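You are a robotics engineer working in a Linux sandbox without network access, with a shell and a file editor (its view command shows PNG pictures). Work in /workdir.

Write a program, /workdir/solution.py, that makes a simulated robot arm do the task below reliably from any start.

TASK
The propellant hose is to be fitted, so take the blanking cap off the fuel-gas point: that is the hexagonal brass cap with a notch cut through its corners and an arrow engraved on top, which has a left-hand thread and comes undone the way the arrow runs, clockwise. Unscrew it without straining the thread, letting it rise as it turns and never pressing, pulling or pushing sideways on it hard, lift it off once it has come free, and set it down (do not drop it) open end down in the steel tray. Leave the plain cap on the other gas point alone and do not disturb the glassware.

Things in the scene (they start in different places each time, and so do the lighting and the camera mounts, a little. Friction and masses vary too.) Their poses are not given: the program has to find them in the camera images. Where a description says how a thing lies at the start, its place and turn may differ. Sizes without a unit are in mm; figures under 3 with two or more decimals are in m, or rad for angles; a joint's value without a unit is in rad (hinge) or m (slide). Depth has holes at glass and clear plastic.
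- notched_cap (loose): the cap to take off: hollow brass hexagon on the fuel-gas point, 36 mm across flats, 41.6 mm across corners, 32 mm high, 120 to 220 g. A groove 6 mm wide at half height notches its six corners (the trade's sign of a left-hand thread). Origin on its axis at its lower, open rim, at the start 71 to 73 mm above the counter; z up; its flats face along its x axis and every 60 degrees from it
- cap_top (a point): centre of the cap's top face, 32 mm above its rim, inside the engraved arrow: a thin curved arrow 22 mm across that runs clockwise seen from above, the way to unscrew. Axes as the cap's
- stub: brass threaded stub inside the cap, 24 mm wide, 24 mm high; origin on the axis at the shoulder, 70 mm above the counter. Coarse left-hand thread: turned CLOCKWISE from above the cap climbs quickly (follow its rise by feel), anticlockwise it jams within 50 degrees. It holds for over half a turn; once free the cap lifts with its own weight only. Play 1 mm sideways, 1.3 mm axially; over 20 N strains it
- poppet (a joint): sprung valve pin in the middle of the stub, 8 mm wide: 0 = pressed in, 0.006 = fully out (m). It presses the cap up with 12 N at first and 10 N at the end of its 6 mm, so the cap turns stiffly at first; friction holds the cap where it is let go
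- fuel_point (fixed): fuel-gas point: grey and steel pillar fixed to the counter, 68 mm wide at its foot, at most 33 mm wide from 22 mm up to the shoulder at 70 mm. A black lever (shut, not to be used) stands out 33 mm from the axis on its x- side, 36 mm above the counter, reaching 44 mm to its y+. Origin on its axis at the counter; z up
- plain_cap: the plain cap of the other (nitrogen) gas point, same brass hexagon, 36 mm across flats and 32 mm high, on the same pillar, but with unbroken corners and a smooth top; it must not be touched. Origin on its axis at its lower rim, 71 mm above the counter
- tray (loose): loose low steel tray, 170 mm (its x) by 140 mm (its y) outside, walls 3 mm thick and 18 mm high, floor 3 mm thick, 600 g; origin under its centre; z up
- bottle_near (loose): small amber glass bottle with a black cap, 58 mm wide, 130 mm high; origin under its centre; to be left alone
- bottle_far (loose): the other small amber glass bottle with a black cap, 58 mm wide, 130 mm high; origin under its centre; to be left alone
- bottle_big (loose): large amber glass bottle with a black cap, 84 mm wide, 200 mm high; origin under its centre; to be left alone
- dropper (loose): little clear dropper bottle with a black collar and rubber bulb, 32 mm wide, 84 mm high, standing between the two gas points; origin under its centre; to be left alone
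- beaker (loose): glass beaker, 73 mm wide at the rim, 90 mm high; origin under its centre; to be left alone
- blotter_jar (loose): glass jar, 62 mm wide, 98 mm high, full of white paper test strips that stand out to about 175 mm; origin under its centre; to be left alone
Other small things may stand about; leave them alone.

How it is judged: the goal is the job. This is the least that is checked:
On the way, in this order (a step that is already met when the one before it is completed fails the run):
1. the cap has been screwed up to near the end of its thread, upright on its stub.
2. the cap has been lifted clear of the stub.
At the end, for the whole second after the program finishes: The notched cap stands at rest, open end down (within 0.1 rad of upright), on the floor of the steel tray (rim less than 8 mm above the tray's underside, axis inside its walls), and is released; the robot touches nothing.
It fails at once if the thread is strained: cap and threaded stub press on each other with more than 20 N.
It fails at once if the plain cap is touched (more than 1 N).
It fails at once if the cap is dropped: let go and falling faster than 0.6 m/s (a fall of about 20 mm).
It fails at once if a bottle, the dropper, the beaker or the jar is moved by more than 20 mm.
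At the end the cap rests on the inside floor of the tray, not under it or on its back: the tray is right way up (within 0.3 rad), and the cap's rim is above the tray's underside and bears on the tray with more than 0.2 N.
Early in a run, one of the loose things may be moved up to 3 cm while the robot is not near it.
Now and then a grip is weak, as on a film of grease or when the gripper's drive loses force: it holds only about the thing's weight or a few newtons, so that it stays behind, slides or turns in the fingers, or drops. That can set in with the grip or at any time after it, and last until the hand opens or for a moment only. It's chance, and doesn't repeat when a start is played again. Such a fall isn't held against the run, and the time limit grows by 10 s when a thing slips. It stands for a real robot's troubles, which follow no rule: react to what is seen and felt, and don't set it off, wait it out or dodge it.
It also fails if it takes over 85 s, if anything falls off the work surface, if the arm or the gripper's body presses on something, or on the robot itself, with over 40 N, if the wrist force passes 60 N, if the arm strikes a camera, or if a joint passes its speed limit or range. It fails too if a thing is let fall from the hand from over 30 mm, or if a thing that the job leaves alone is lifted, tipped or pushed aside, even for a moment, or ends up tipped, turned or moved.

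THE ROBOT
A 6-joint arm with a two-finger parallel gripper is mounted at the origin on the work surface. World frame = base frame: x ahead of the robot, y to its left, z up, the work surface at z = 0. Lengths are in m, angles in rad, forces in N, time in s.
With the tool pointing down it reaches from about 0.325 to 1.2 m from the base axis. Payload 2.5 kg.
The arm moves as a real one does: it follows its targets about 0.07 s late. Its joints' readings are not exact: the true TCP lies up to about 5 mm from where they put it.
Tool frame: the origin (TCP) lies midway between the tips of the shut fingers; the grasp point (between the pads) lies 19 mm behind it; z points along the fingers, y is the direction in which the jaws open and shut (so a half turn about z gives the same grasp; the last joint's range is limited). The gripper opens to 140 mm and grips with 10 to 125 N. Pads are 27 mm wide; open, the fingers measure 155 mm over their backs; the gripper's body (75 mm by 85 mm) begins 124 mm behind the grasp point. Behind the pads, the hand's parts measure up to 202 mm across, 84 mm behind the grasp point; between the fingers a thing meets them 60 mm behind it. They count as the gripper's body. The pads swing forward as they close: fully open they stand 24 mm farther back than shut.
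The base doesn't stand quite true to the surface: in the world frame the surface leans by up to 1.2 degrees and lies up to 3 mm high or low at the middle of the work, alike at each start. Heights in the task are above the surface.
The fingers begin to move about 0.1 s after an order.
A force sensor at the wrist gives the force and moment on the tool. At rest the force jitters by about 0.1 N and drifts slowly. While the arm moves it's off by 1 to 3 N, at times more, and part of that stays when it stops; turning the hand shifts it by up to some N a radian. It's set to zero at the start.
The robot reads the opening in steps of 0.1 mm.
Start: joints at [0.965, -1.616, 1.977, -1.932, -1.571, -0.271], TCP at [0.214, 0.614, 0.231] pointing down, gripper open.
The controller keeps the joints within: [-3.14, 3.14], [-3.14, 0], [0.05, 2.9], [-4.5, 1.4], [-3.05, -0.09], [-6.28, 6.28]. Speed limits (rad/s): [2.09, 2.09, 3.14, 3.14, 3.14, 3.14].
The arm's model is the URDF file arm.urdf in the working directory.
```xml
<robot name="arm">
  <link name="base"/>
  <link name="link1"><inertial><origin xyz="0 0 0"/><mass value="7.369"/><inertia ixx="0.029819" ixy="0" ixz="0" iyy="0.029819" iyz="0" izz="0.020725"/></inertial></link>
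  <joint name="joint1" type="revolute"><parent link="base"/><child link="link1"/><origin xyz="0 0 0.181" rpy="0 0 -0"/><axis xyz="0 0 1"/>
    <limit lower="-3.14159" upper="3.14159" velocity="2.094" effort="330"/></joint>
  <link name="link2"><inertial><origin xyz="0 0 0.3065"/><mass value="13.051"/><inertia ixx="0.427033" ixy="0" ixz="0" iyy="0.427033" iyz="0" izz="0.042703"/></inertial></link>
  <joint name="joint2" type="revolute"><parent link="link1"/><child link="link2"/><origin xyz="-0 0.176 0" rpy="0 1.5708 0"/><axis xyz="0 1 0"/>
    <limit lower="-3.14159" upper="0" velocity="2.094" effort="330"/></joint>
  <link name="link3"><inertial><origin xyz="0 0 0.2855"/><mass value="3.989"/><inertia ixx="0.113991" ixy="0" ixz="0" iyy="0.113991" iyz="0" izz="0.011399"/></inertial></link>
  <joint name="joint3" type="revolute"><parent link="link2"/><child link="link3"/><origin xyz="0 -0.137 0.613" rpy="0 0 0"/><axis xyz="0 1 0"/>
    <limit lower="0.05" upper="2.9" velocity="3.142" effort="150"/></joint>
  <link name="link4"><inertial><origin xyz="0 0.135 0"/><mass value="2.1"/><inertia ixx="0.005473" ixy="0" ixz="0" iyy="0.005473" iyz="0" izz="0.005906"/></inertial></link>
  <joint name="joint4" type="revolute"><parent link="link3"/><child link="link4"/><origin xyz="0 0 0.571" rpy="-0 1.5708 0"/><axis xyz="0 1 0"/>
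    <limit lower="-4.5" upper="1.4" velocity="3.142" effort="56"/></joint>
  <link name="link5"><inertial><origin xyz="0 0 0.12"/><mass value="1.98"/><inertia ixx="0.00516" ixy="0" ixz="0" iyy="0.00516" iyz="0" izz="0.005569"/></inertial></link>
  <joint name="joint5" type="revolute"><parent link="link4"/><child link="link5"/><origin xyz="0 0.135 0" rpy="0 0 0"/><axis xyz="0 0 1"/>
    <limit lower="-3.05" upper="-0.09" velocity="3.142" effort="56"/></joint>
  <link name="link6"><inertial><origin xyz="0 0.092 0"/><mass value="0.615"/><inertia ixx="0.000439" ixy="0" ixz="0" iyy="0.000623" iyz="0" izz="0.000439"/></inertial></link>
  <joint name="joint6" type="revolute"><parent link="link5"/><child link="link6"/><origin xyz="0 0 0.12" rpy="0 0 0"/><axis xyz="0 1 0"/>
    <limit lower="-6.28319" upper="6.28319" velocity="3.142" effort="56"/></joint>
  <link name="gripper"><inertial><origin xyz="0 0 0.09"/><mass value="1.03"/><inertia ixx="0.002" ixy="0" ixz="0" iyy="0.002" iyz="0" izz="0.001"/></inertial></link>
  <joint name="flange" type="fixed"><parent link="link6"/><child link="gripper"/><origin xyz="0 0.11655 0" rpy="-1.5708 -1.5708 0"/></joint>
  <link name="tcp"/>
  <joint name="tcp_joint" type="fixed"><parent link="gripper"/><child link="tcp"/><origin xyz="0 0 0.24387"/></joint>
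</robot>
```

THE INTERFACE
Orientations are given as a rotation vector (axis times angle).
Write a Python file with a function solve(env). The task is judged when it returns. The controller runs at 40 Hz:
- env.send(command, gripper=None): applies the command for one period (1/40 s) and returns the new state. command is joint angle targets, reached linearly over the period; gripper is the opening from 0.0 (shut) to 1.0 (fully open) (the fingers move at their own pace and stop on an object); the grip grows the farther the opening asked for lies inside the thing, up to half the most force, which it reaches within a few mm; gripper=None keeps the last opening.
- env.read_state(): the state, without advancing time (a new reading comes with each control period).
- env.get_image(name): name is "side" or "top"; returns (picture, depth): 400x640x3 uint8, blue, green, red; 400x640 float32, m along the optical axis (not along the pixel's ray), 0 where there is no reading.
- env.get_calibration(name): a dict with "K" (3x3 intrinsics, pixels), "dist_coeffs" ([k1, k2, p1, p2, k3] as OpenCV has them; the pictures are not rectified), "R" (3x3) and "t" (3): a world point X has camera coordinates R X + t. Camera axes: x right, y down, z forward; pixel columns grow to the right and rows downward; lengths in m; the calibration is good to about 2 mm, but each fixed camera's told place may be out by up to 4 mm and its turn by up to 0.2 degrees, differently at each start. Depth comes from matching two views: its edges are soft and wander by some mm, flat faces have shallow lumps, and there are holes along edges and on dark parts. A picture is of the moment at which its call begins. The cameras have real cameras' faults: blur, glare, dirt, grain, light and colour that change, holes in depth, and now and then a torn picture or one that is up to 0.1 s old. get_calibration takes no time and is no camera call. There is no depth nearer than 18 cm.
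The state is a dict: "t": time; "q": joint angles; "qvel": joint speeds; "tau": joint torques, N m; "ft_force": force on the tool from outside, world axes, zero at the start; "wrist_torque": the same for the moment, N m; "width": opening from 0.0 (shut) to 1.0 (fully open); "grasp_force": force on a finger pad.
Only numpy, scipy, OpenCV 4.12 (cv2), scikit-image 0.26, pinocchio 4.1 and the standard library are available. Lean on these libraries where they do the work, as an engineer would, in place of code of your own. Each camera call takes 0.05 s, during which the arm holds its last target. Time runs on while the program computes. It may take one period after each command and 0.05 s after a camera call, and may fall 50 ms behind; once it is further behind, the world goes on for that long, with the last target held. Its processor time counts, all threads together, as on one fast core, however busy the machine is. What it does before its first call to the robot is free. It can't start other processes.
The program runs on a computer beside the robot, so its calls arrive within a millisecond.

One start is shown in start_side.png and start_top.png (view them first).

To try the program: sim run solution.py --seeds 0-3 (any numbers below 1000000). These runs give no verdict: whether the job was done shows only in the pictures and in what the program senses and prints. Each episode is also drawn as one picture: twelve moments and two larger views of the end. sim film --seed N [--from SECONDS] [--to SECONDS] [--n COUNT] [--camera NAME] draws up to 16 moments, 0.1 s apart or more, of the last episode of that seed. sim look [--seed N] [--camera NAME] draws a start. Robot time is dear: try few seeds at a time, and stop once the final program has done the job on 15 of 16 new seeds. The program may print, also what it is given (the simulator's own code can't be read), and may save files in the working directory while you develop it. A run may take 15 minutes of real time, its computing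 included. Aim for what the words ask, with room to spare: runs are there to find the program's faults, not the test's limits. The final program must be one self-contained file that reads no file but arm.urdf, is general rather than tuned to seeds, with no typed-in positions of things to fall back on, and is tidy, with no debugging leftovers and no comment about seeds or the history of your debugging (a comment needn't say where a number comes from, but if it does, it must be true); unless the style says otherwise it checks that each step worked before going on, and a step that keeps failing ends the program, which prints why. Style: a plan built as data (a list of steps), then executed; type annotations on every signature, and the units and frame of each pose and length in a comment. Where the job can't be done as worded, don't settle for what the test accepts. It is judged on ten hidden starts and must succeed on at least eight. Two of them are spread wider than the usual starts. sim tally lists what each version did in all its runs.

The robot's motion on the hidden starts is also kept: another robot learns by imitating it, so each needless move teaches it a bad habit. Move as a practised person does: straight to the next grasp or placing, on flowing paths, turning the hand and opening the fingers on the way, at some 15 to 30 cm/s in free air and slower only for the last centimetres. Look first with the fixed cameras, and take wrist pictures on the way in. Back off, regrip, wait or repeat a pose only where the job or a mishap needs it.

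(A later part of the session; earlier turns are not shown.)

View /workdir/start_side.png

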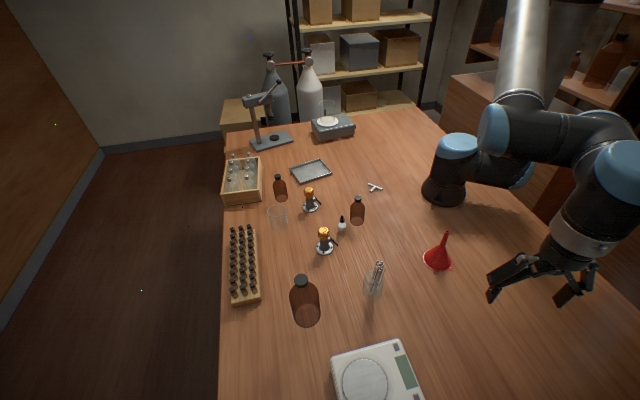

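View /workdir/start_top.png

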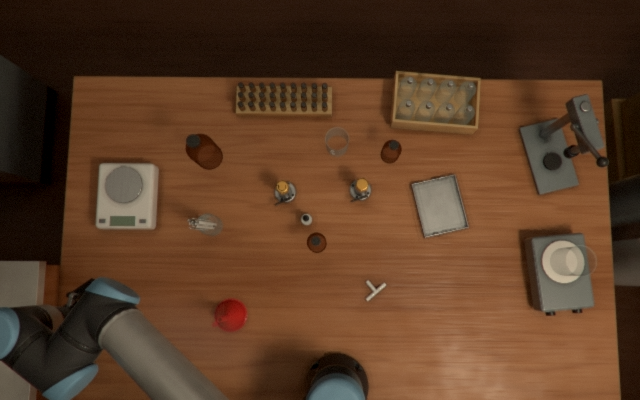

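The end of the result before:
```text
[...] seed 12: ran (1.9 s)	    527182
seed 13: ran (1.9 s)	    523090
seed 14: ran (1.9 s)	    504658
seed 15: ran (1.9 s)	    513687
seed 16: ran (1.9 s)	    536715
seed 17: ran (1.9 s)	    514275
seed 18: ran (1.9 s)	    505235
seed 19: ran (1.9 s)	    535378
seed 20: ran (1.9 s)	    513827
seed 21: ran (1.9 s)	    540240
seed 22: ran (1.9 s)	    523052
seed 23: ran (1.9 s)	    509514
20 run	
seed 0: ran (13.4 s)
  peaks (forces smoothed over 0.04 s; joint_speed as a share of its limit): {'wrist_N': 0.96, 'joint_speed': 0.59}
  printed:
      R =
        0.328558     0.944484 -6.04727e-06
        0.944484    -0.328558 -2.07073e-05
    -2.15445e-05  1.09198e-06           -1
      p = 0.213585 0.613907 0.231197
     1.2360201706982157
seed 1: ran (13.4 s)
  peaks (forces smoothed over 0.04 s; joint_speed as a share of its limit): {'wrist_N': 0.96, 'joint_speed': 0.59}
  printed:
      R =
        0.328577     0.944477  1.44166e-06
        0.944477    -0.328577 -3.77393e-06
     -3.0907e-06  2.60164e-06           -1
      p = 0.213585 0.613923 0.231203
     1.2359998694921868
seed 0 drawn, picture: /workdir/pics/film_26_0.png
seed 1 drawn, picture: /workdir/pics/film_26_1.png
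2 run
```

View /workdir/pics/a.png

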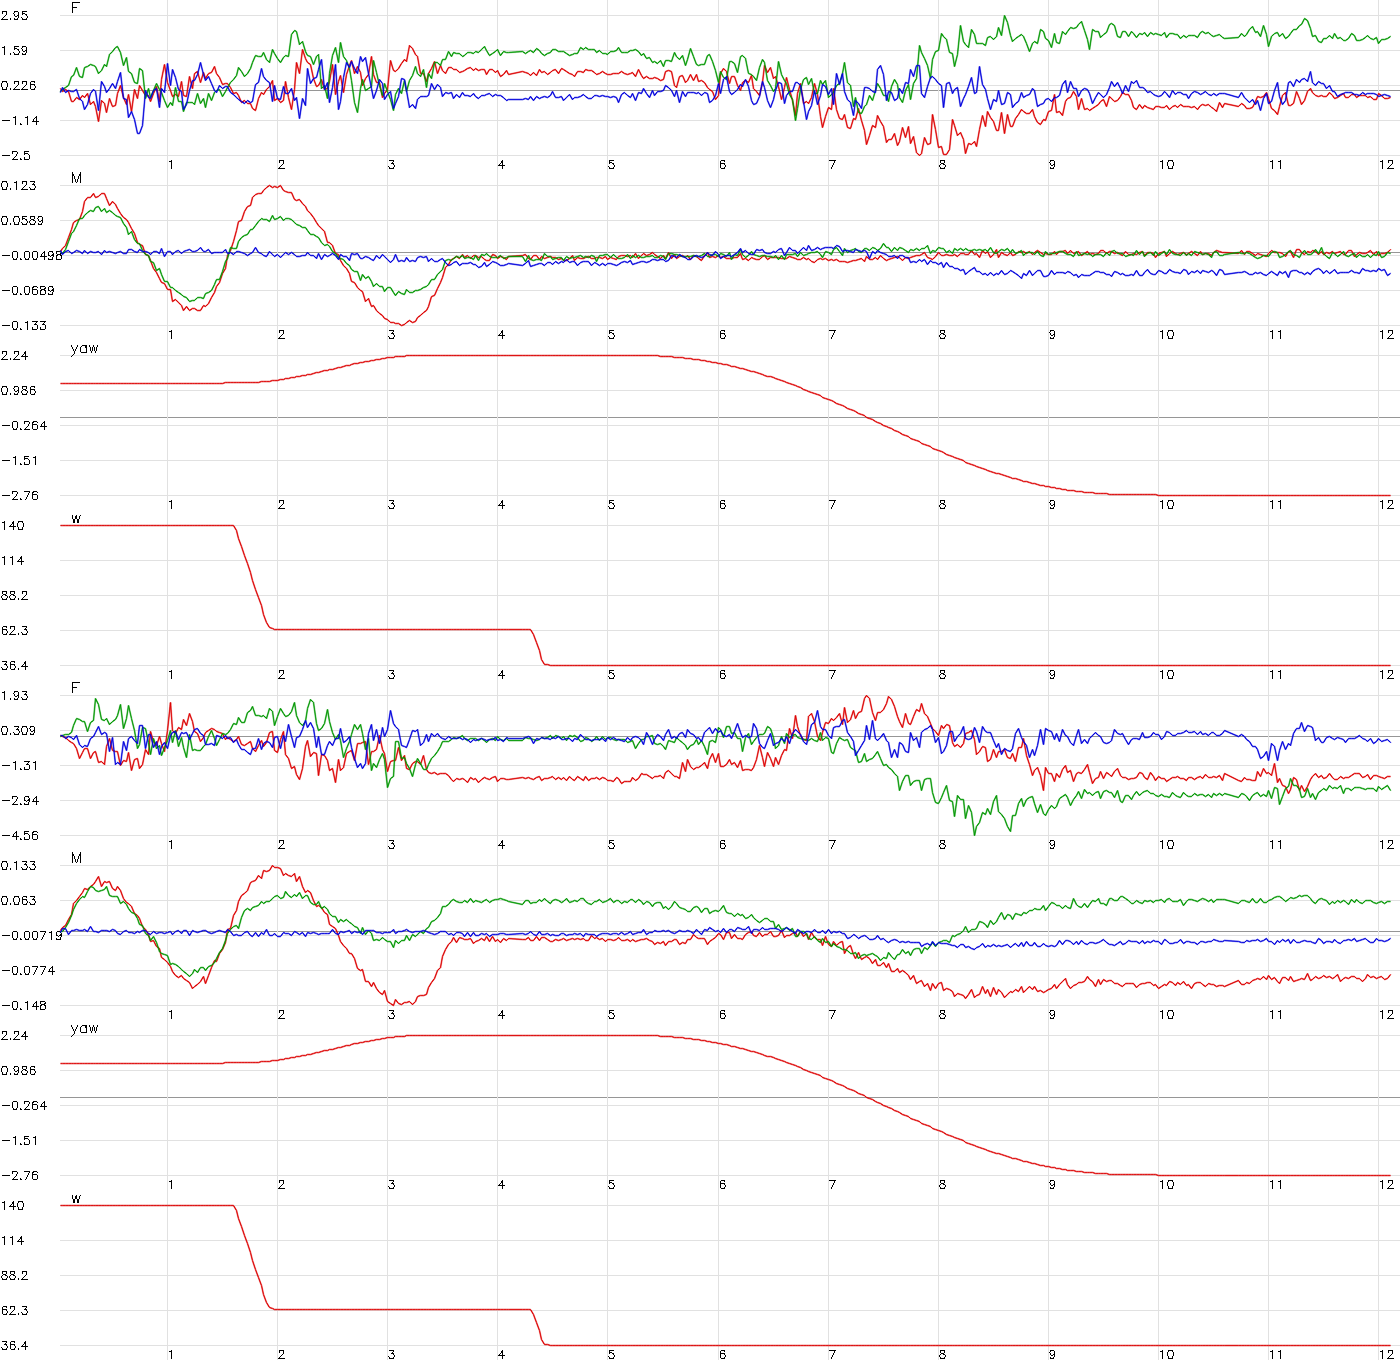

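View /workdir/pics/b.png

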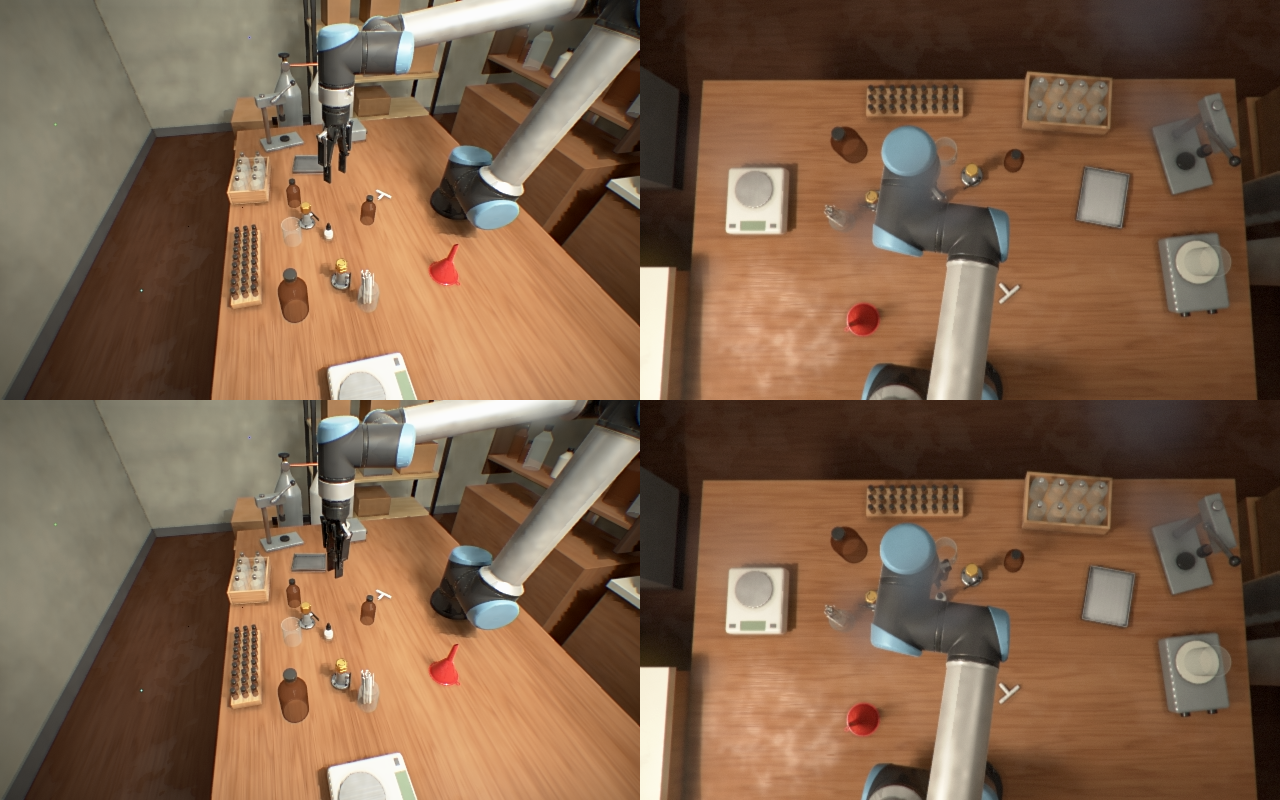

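```bash
cd /workdir; cat > v3.py <<'E'
import pickle,glob,cv2,numpy as np
fs=sorted(glob.glob('data/g_*.pkl'))
out=[];ims=[]
for f in fs:
    d=pickle.load(open(f,'rb'));row=[]
    for n in ('top','side'):
        c=d[n]['cal'];dep=d[n]['im'][0][1]
        v,u=np.mgrid[:400,:640];K=c['K']
        P=(np.stack([(u-K[0,2])/K[0,0]*dep,(v-K[1,2])/K[1,1]*dep,dep],-1)-c['t'])@c['R']
        m=(abs(P[...,2])<.03)&(abs(P[...,1])<.5)&(P[...,0]<.8)&(P[...,0]>.2)&(dep>0)
        Q=P[m];A=np.c_[Q[:,0]-.55,Q[:,1],np.ones(len(Q))];k=np.ones(len(Q),bool)
        for th in (.01,.005,.004,.004):
            w=np.linalg.lstsq(A[k],Q[k,2],rcond=None)[0];k=abs(A@w-Q[:,2])<th
        print(f[7:13],n,(w*1e3).round(1),(A@w-Q[:,2])[k].std().round(4),end=' | ')
        h=P[...,2]-(w[0]*(P[...,0]-.55)+w[1]*P[...,1]+w[2])
        hm=cv2.applyColorMap((np.sqrt(np.clip((h+.005)/.2,0,1))*255).astype(np.uint8),cv2.COLORMAP_TURBO);hm[dep==0]=0
        row.append(hm[60:330,140:540] if n=='top' else hm[100:370,150:550])
    print()
    ims.append(d['top']['im'][0][0][60:330,140:540])
    out.append(np.hstack([ims[-1]]+row))
cv2.imwrite('pics/a.png',cv2.resize(np.vstack(out[:3]),None,fx=1.5,fy=1.5,interpolation=0))
cv2.imwrite('pics/b.png',np.vstack([np.hstack(ims[i:i+4]) for i in range(0,24,4)]))
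E
python3 v3.py
```

View /workdir/pics/a.png

View /workdir/pics/b.png

```text
179921 top [-6.3  1.4 -2.9] 0.0022 | 179921 side [-5.9  0.7  1.6] 0.002 | 
179921 top [-3.1  4.6 -4.3] 0.0022 | 179921 side [-4.3  5.6 -5.8] 0.002 | 
179921 top [-4.5  4.3 -8.2] 0.0022 | 179921 side [-9.3  5.9 -4.9] 0.002 | 
179921 top [-7.2  7.8 -0.7] 0.0022 | 179921 side [-9.1  4.  -2.3] 0.002 | 
504470 top [-5.3  6.6 -6.5] 0.0022 | 504470 side [-7.8  6.8 -3. ] 0.002 | 
504658 top [-5.1  3.5 -0.4] 0.0022 | 504658 side [-5.6  2.9 -4.6] 0.002 | 
505235 top [-5.5  6.8 -2. ] 0.0022 | 505235 side [-5.8  7.1 -8.4] 0.002 | 
509514 top [-5.9  3.6 -0.6] 0.0022 | 509514 side [-9.   3.9 -0.2] 0.002 | 
513687 top [-7.1  6.9  1.8] 0.0022 | 513687 side [-7.2  3.6 -2.9] 0.002 | 
513827 top [-8.1  1.1  4.1] 0.0022 | 513827 side [-5.5  2.2 -3. ] 0.002 | 
514275 top [-7.8  6.  -7.3] 0.0022 | 514275 side [-5.6  2.4 -4.6] 0.002 | 
517923 top [-5.8  4.  -4.4] 0.0022 | 517923 side [-6.4  6.  -0.9] 0.002 | 
523052 top [-5.9  5.2 -5.1] 0.0022 | 523052 side [-8.8  5.   1.2] 0.002 | 
523090 top [-3.2  2.8 -3.4] 0.0022 | 523090 side [-9.4  4.5 -6.5] 0.002 | 
524598 top [-2.8  2.4  3.3] 0.0022 | 524598 side [-6.6  4.  -0.5] 0.002 | 
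524909 top [-6.8  4.8 -5.1] 0.0022 | 524909 side [-7.3  2.8 -2.7] 0.002 | 
525209 top [-7.9  3.4 -0.7] 0.0022 | 525209 side [-7.6  5.6 -3.9] 0.002 | 
527182 top [-3.9  7.3 -5. ] 0.0022 | 527182 side [-6.4  3.7  0.9] 0.002 | 
530689 top [-7.3  3.7 -3.8] 0.0022 | 530689 side [-8.9  5.9 -9.5] 0.002 | 
531757 top [-4.8  1.9 -2.1] 0.0022 | 531757 side [-3.2  3.6 -0.2] 0.002 | 
534345 top [-5.2  3.2 -2.6] 0.0022 | 534345 side [-7.8  7.4 -6.7] 0.002 | 
535378 top [-5.3  5.6 -8.2] 0.0022 | 535378 side [-4.4  4.7 -0.9] 0.002 | 
536715 top [-3.9  2.2 -5.4] 0.0022 | 536715 side [-3.9  3.7 -2. ] 0.002 | 
540240 top [-4.   6.3  2.9] 0.0022 | 540240 side [-7.3  4.5 -4.8] 0.002 |
```

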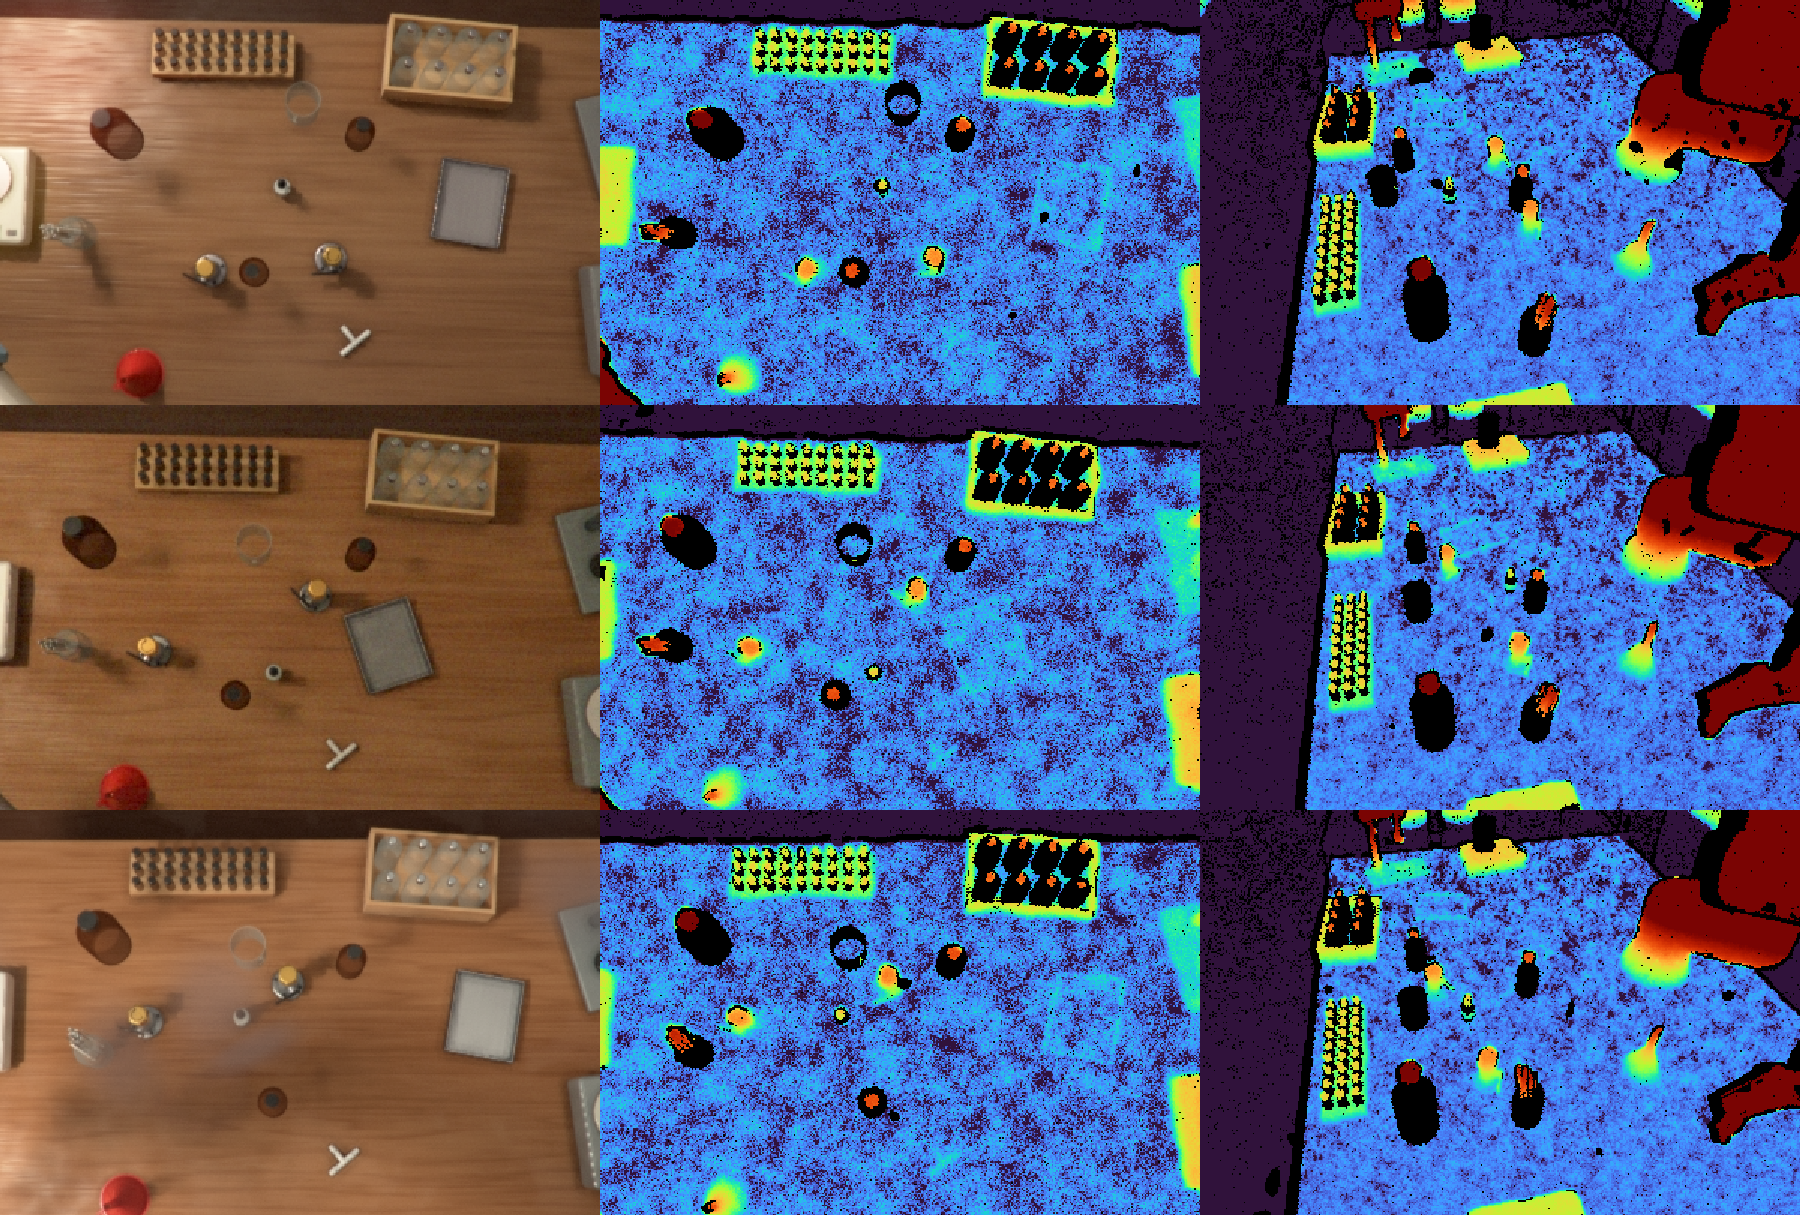

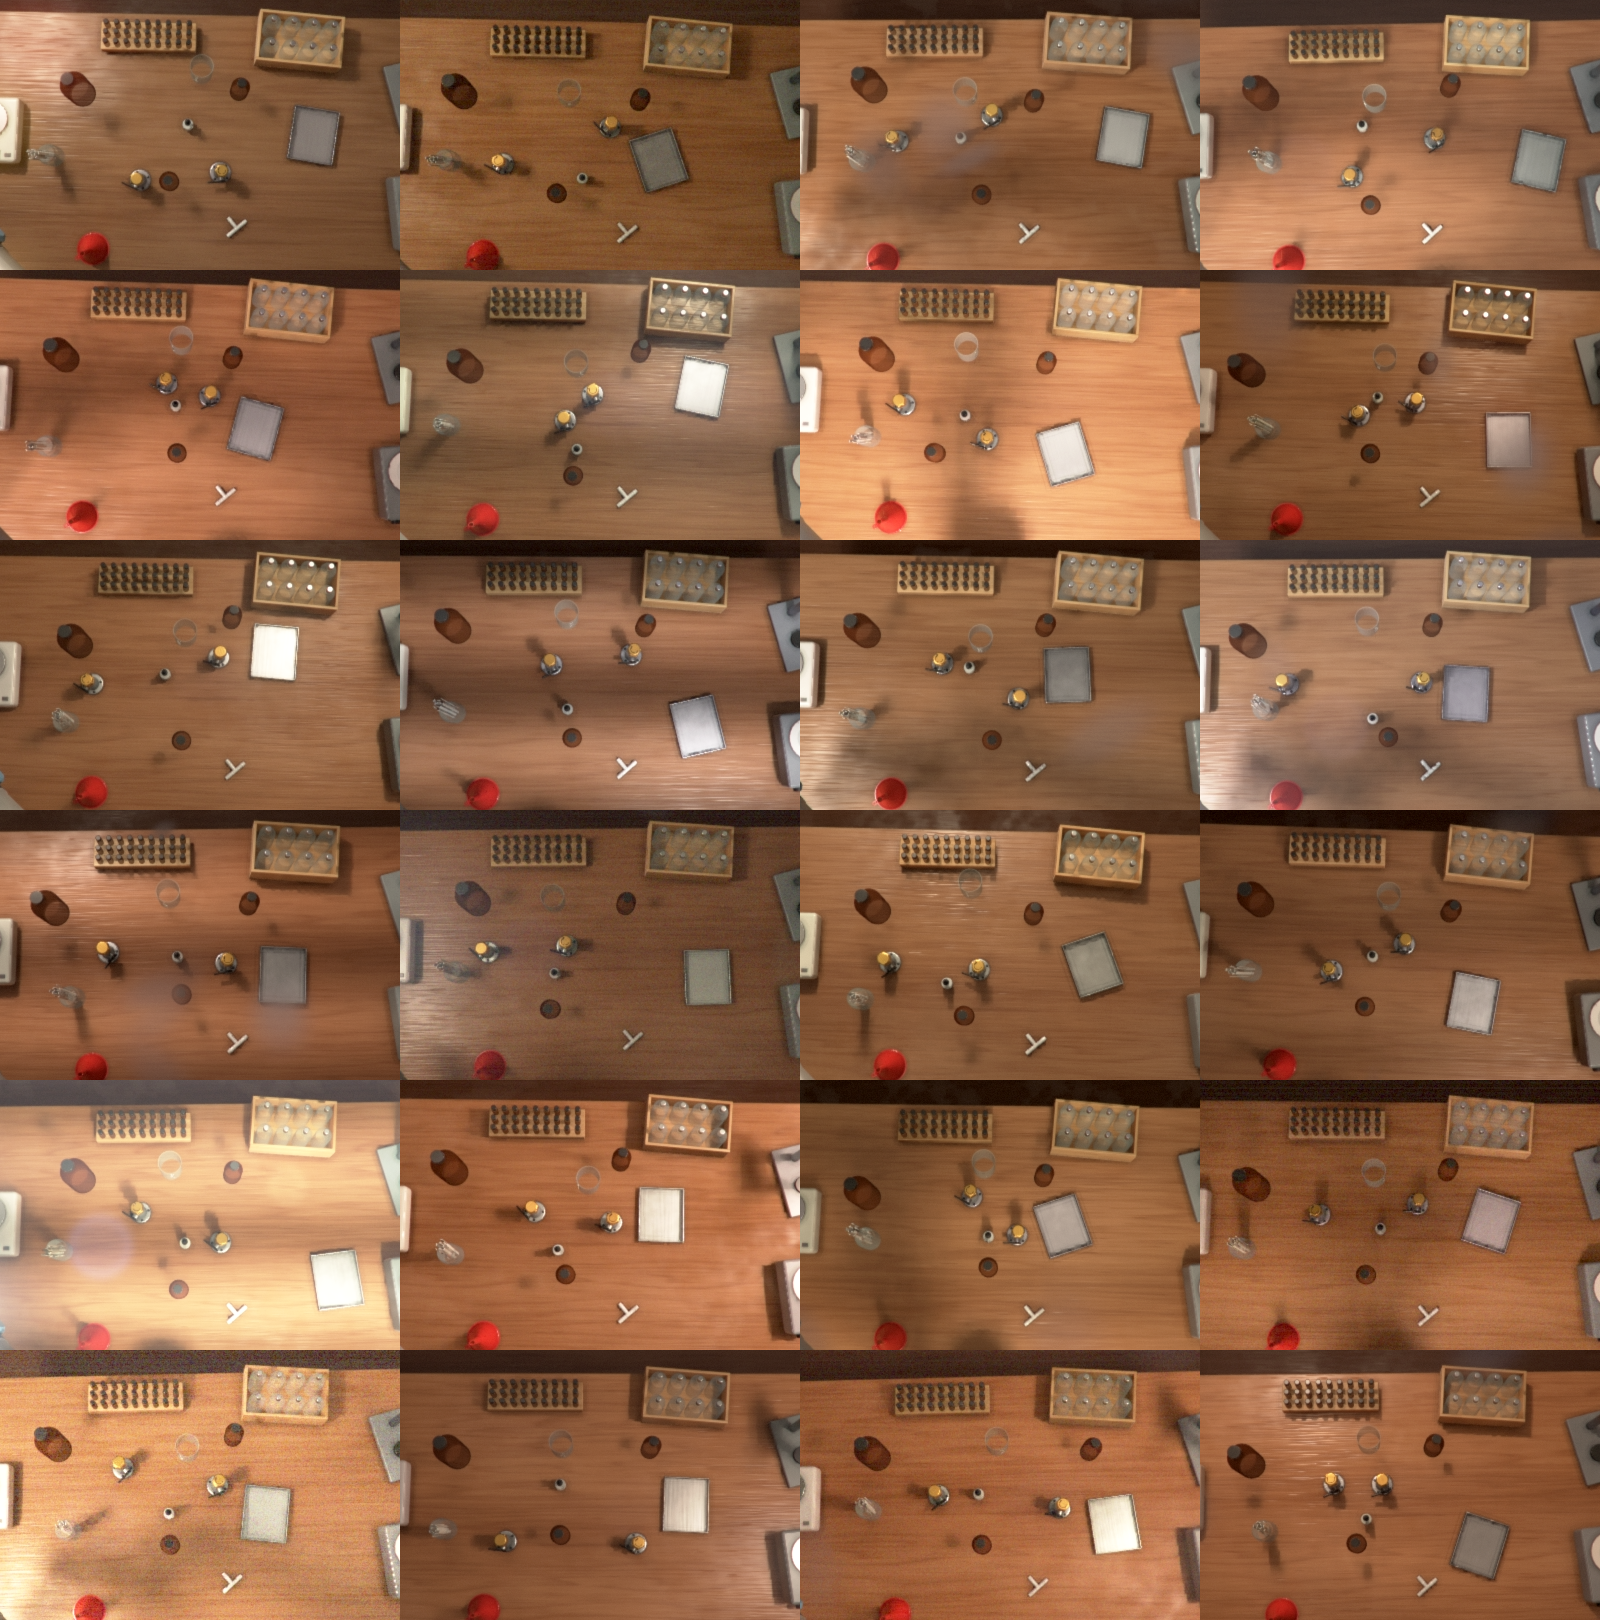

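```bash
cd /workdir; cat > per.py <<'E'
import numpy as np,cv2,pickle,glob
from scipy import ndimage
class View:
    def __init__(s,cal,ims):
        s.cal=cal;s.im=np.mean([i[0] for i in ims],0).astype(np.float32)
        D=np.array([i[1] for i in ims]);n=(D>0).sum(0);dep=D.sum(0)/np.maximum(n,1);s.ok=n>len(ims)/2
        v,u=np.mgrid[:400,:640];K=cal['K']
        P=(np.stack([(u-K[0,2])/K[0,0]*dep,(v-K[1,2])/K[1,1]*dep,dep],-1)-cal['t'])@cal['R']
        m=(abs(P[...,2])<.03)&(abs(P[...,1])<.5)&(P[...,0]<.8)&(P[...,0]>.2)&s.ok
        Q=P[m];A=np.c_[Q[:,:2],np.ones(len(Q))];k=np.ones(len(Q),bool)
        for th in (.01,.005,.004,.004):
            w=np.linalg.lstsq(A[k],Q[k,2],rcond=None)[0];k=abs(A@w-Q[:,2])<th
        s.w=w;s.P=P;s.h=P[...,2]-P[...,:2]@w[:2]-w[2]
    def proj(s,X):
        c=X@s.cal['R'].T+s.cal['t'];x=c[...,:2]/c[...,2:];x=x*(1+s.cal['dist_coeffs'][0]*(x**2).sum(-1,keepdims=True));K=s.cal['K']
        return (x*[K[0,0],K[1,1]]+K[:2,2]).astype(np.float32)
    def rect(s,c,h,half,res):
        a=np.arange(-half,half+res/2,res);x,y=np.meshgrid(c[0]+a,c[1]+a,indexing='ij')
        X=np.stack([x,y,x*s.w[0]+y*s.w[1]+s.w[2]+h],-1)
        return cv2.remap(s.im,s.proj(X),None,cv2.INTER_LANCZOS4)
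def caps(v):
    m=v.ok&(v.h>.09)&(v.h<.115)&(np.hypot(v.P[...,0],v.P[...,1])>.3)
    l,n=ndimage.label(m);o=[]
    for i,sl in enumerate(ndimage.find_objects(l)):
        k=l[sl]==i+1
        if 30<k.sum()<260:
            b,g,r=np.median(v.im[sl][k],0);p=v.P[sl][k]
            o.append(((min(g,r)-b)/(r+10),k.sum(),p.mean(0),np.median(v.h[sl][k]),p[:,:2].std(0)))
    return sorted(o,key=lambda a:-a[0])
def load():
    for f in sorted(glob.glob('data/g_*.pkl')):
        d=pickle.load(open(f,'rb'));yield f[7:13],View(d['top']['cal'],d['top']['im']),View(d['side']['cal'],d['side']['im'])
if __name__=='__main__':
    T=[];S=[]
    for f,t,s in load():
        c=caps(t);print(f,[(round(float(a[0]),2),int(a[1]),round(a[3],3)) for a in c[:4]])
        for a in c[:2]:
            T.append(t.rect(a[2],.104,.03,.0003));S.append(s.rect(a[2],.104,.04,.0004))
    for n,A in(('a',T),('b',S)): cv2.imwrite('pics/%s.png'%n,np.vstack([np.hstack(A[i:i+8]) for i in range(0,48,8)]).clip(0,255))
E
python3 per.py
```

View /workdir/pics/a.png

View /workdir/pics/b.png

```text
179921 [(0.36, 76, np.float64(0.099)), (0.35, 73, np.float64(0.1)), (0.22, 105, np.float64(0.105)), (0.08, 34, np.float64(0.101))]
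179921 [(0.37, 83, np.float64(0.1)), (0.35, 97, np.float64(0.104)), (0.24, 103, np.float64(0.105))]
179921 [(0.36, 79, np.float64(0.102)), (0.31, 87, np.float64(0.098)), (0.24, 129, np.float64(0.106))]
179921 [(0.33, 83, np.float64(0.099)), (0.31, 88, np.float64(0.1)), (0.13, 118, np.float64(0.105)), (0.05, 36, np.float64(0.102))]
504470 [(0.34, 93, np.float64(0.102)), (0.33, 88, np.float64(0.099)), (0.16, 129, np.float64(0.104)), (0.07, 31, np.float64(0.102))]
504658 [(0.36, 87, np.float64(0.101)), (0.34, 69, np.float64(0.099)), (0.1, 117, np.float64(0.105)), (0.05, 35, np.float64(0.101))]
505235 [(0.37, 70, np.float64(0.099)), (0.33, 83, np.float64(0.101)), (0.11, 112, np.float64(0.106))]
509514 [(0.37, 77, np.float64(0.101)), (0.36, 84, np.float64(0.102)), (0.15, 110, np.float64(0.106))]
513687 [(0.36, 76, np.float64(0.1)), (0.35, 78, np.float64(0.099)), (0.15, 96, np.float64(0.105)), (0.12, 37, np.float64(0.101))]
513827 [(0.33, 83, np.float64(0.1)), (0.31, 76, np.float64(0.1)), (0.11, 131, np.float64(0.105))]
514275 [(0.35, 88, np.float64(0.102)), (0.34, 82, np.float64(0.102)), (0.2, 107, np.float64(0.104)), (0.07, 39, np.float64(0.101))]
517923 [(0.33, 76, np.float64(0.1)), (0.31, 82, np.float64(0.098)), (0.16, 101, np.float64(0.105)), (-0.04, 31, np.float64(0.101))]
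523052 [(0.38, 86, np.float64(0.101)), (0.34, 84, np.float64(0.101)), (0.16, 123, np.float64(0.106))]
523090 [(0.32, 82, np.float64(0.101)), (0.32, 85, np.float64(0.104)), (0.13, 118, np.float64(0.106)), (0.12, 37, np.float64(0.101))]
524598 [(0.38, 89, np.float64(0.102)), (0.36, 71, np.float64(0.099)), (0.16, 123, np.float64(0.105)), (0.15, 39, np.float64(0.1))]
524909 [(0.37, 82, np.float64(0.102)), (0.37, 80, np.float64(0.103)), (0.14, 104, np.float64(0.105)), (0.06, 32, np.float64(0.102))]
525209 [(0.32, 91, np.float64(0.101)), (0.3, 68, np.float64(0.098)), (0.0, 100, np.float64(0.105))]
527182 [(0.34, 70, np.float64(0.101)), (0.31, 82, np.float64(0.099)), (0.1, 115, np.float64(0.105)), (0.1, 33, np.float64(0.103))]
530689 [(0.38, 71, np.float64(0.099)), (0.37, 86, np.float64(0.099)), (0.18, 129, np.float64(0.105))]
531757 [(0.37, 93, np.float64(0.101)), (0.36, 91, np.float64(0.101)), (0.12, 132, np.float64(0.104)), (0.06, 34, np.float64(0.103))]
534345 [(0.37, 88, np.float64(0.1)), (0.36, 76, np.float64(0.1)), (0.11, 116, np.float64(0.105))]
535378 [(0.35, 90, np.float64(0.102)), (0.31, 89, np.float64(0.099)), (0.12, 129, np.float64(0.106))]
536715 [(0.36, 91, np.float64(0.104)), (0.33, 75, np.float64(0.1)), (0.13, 115, np.float64(0.106))]
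540240 [(0.35, 65, np.float64(0.1)), (0.33, 96, np.float64(0.101)), (0.15, 113, np.float64(0.105)), (0.11, 33, np.float64(0.101))]
[ WARN:0@8.459] global loadsave.cpp:1063 imwrite_ Unsupported depth image for selected encoder is fallbacked to CV_8U.
```

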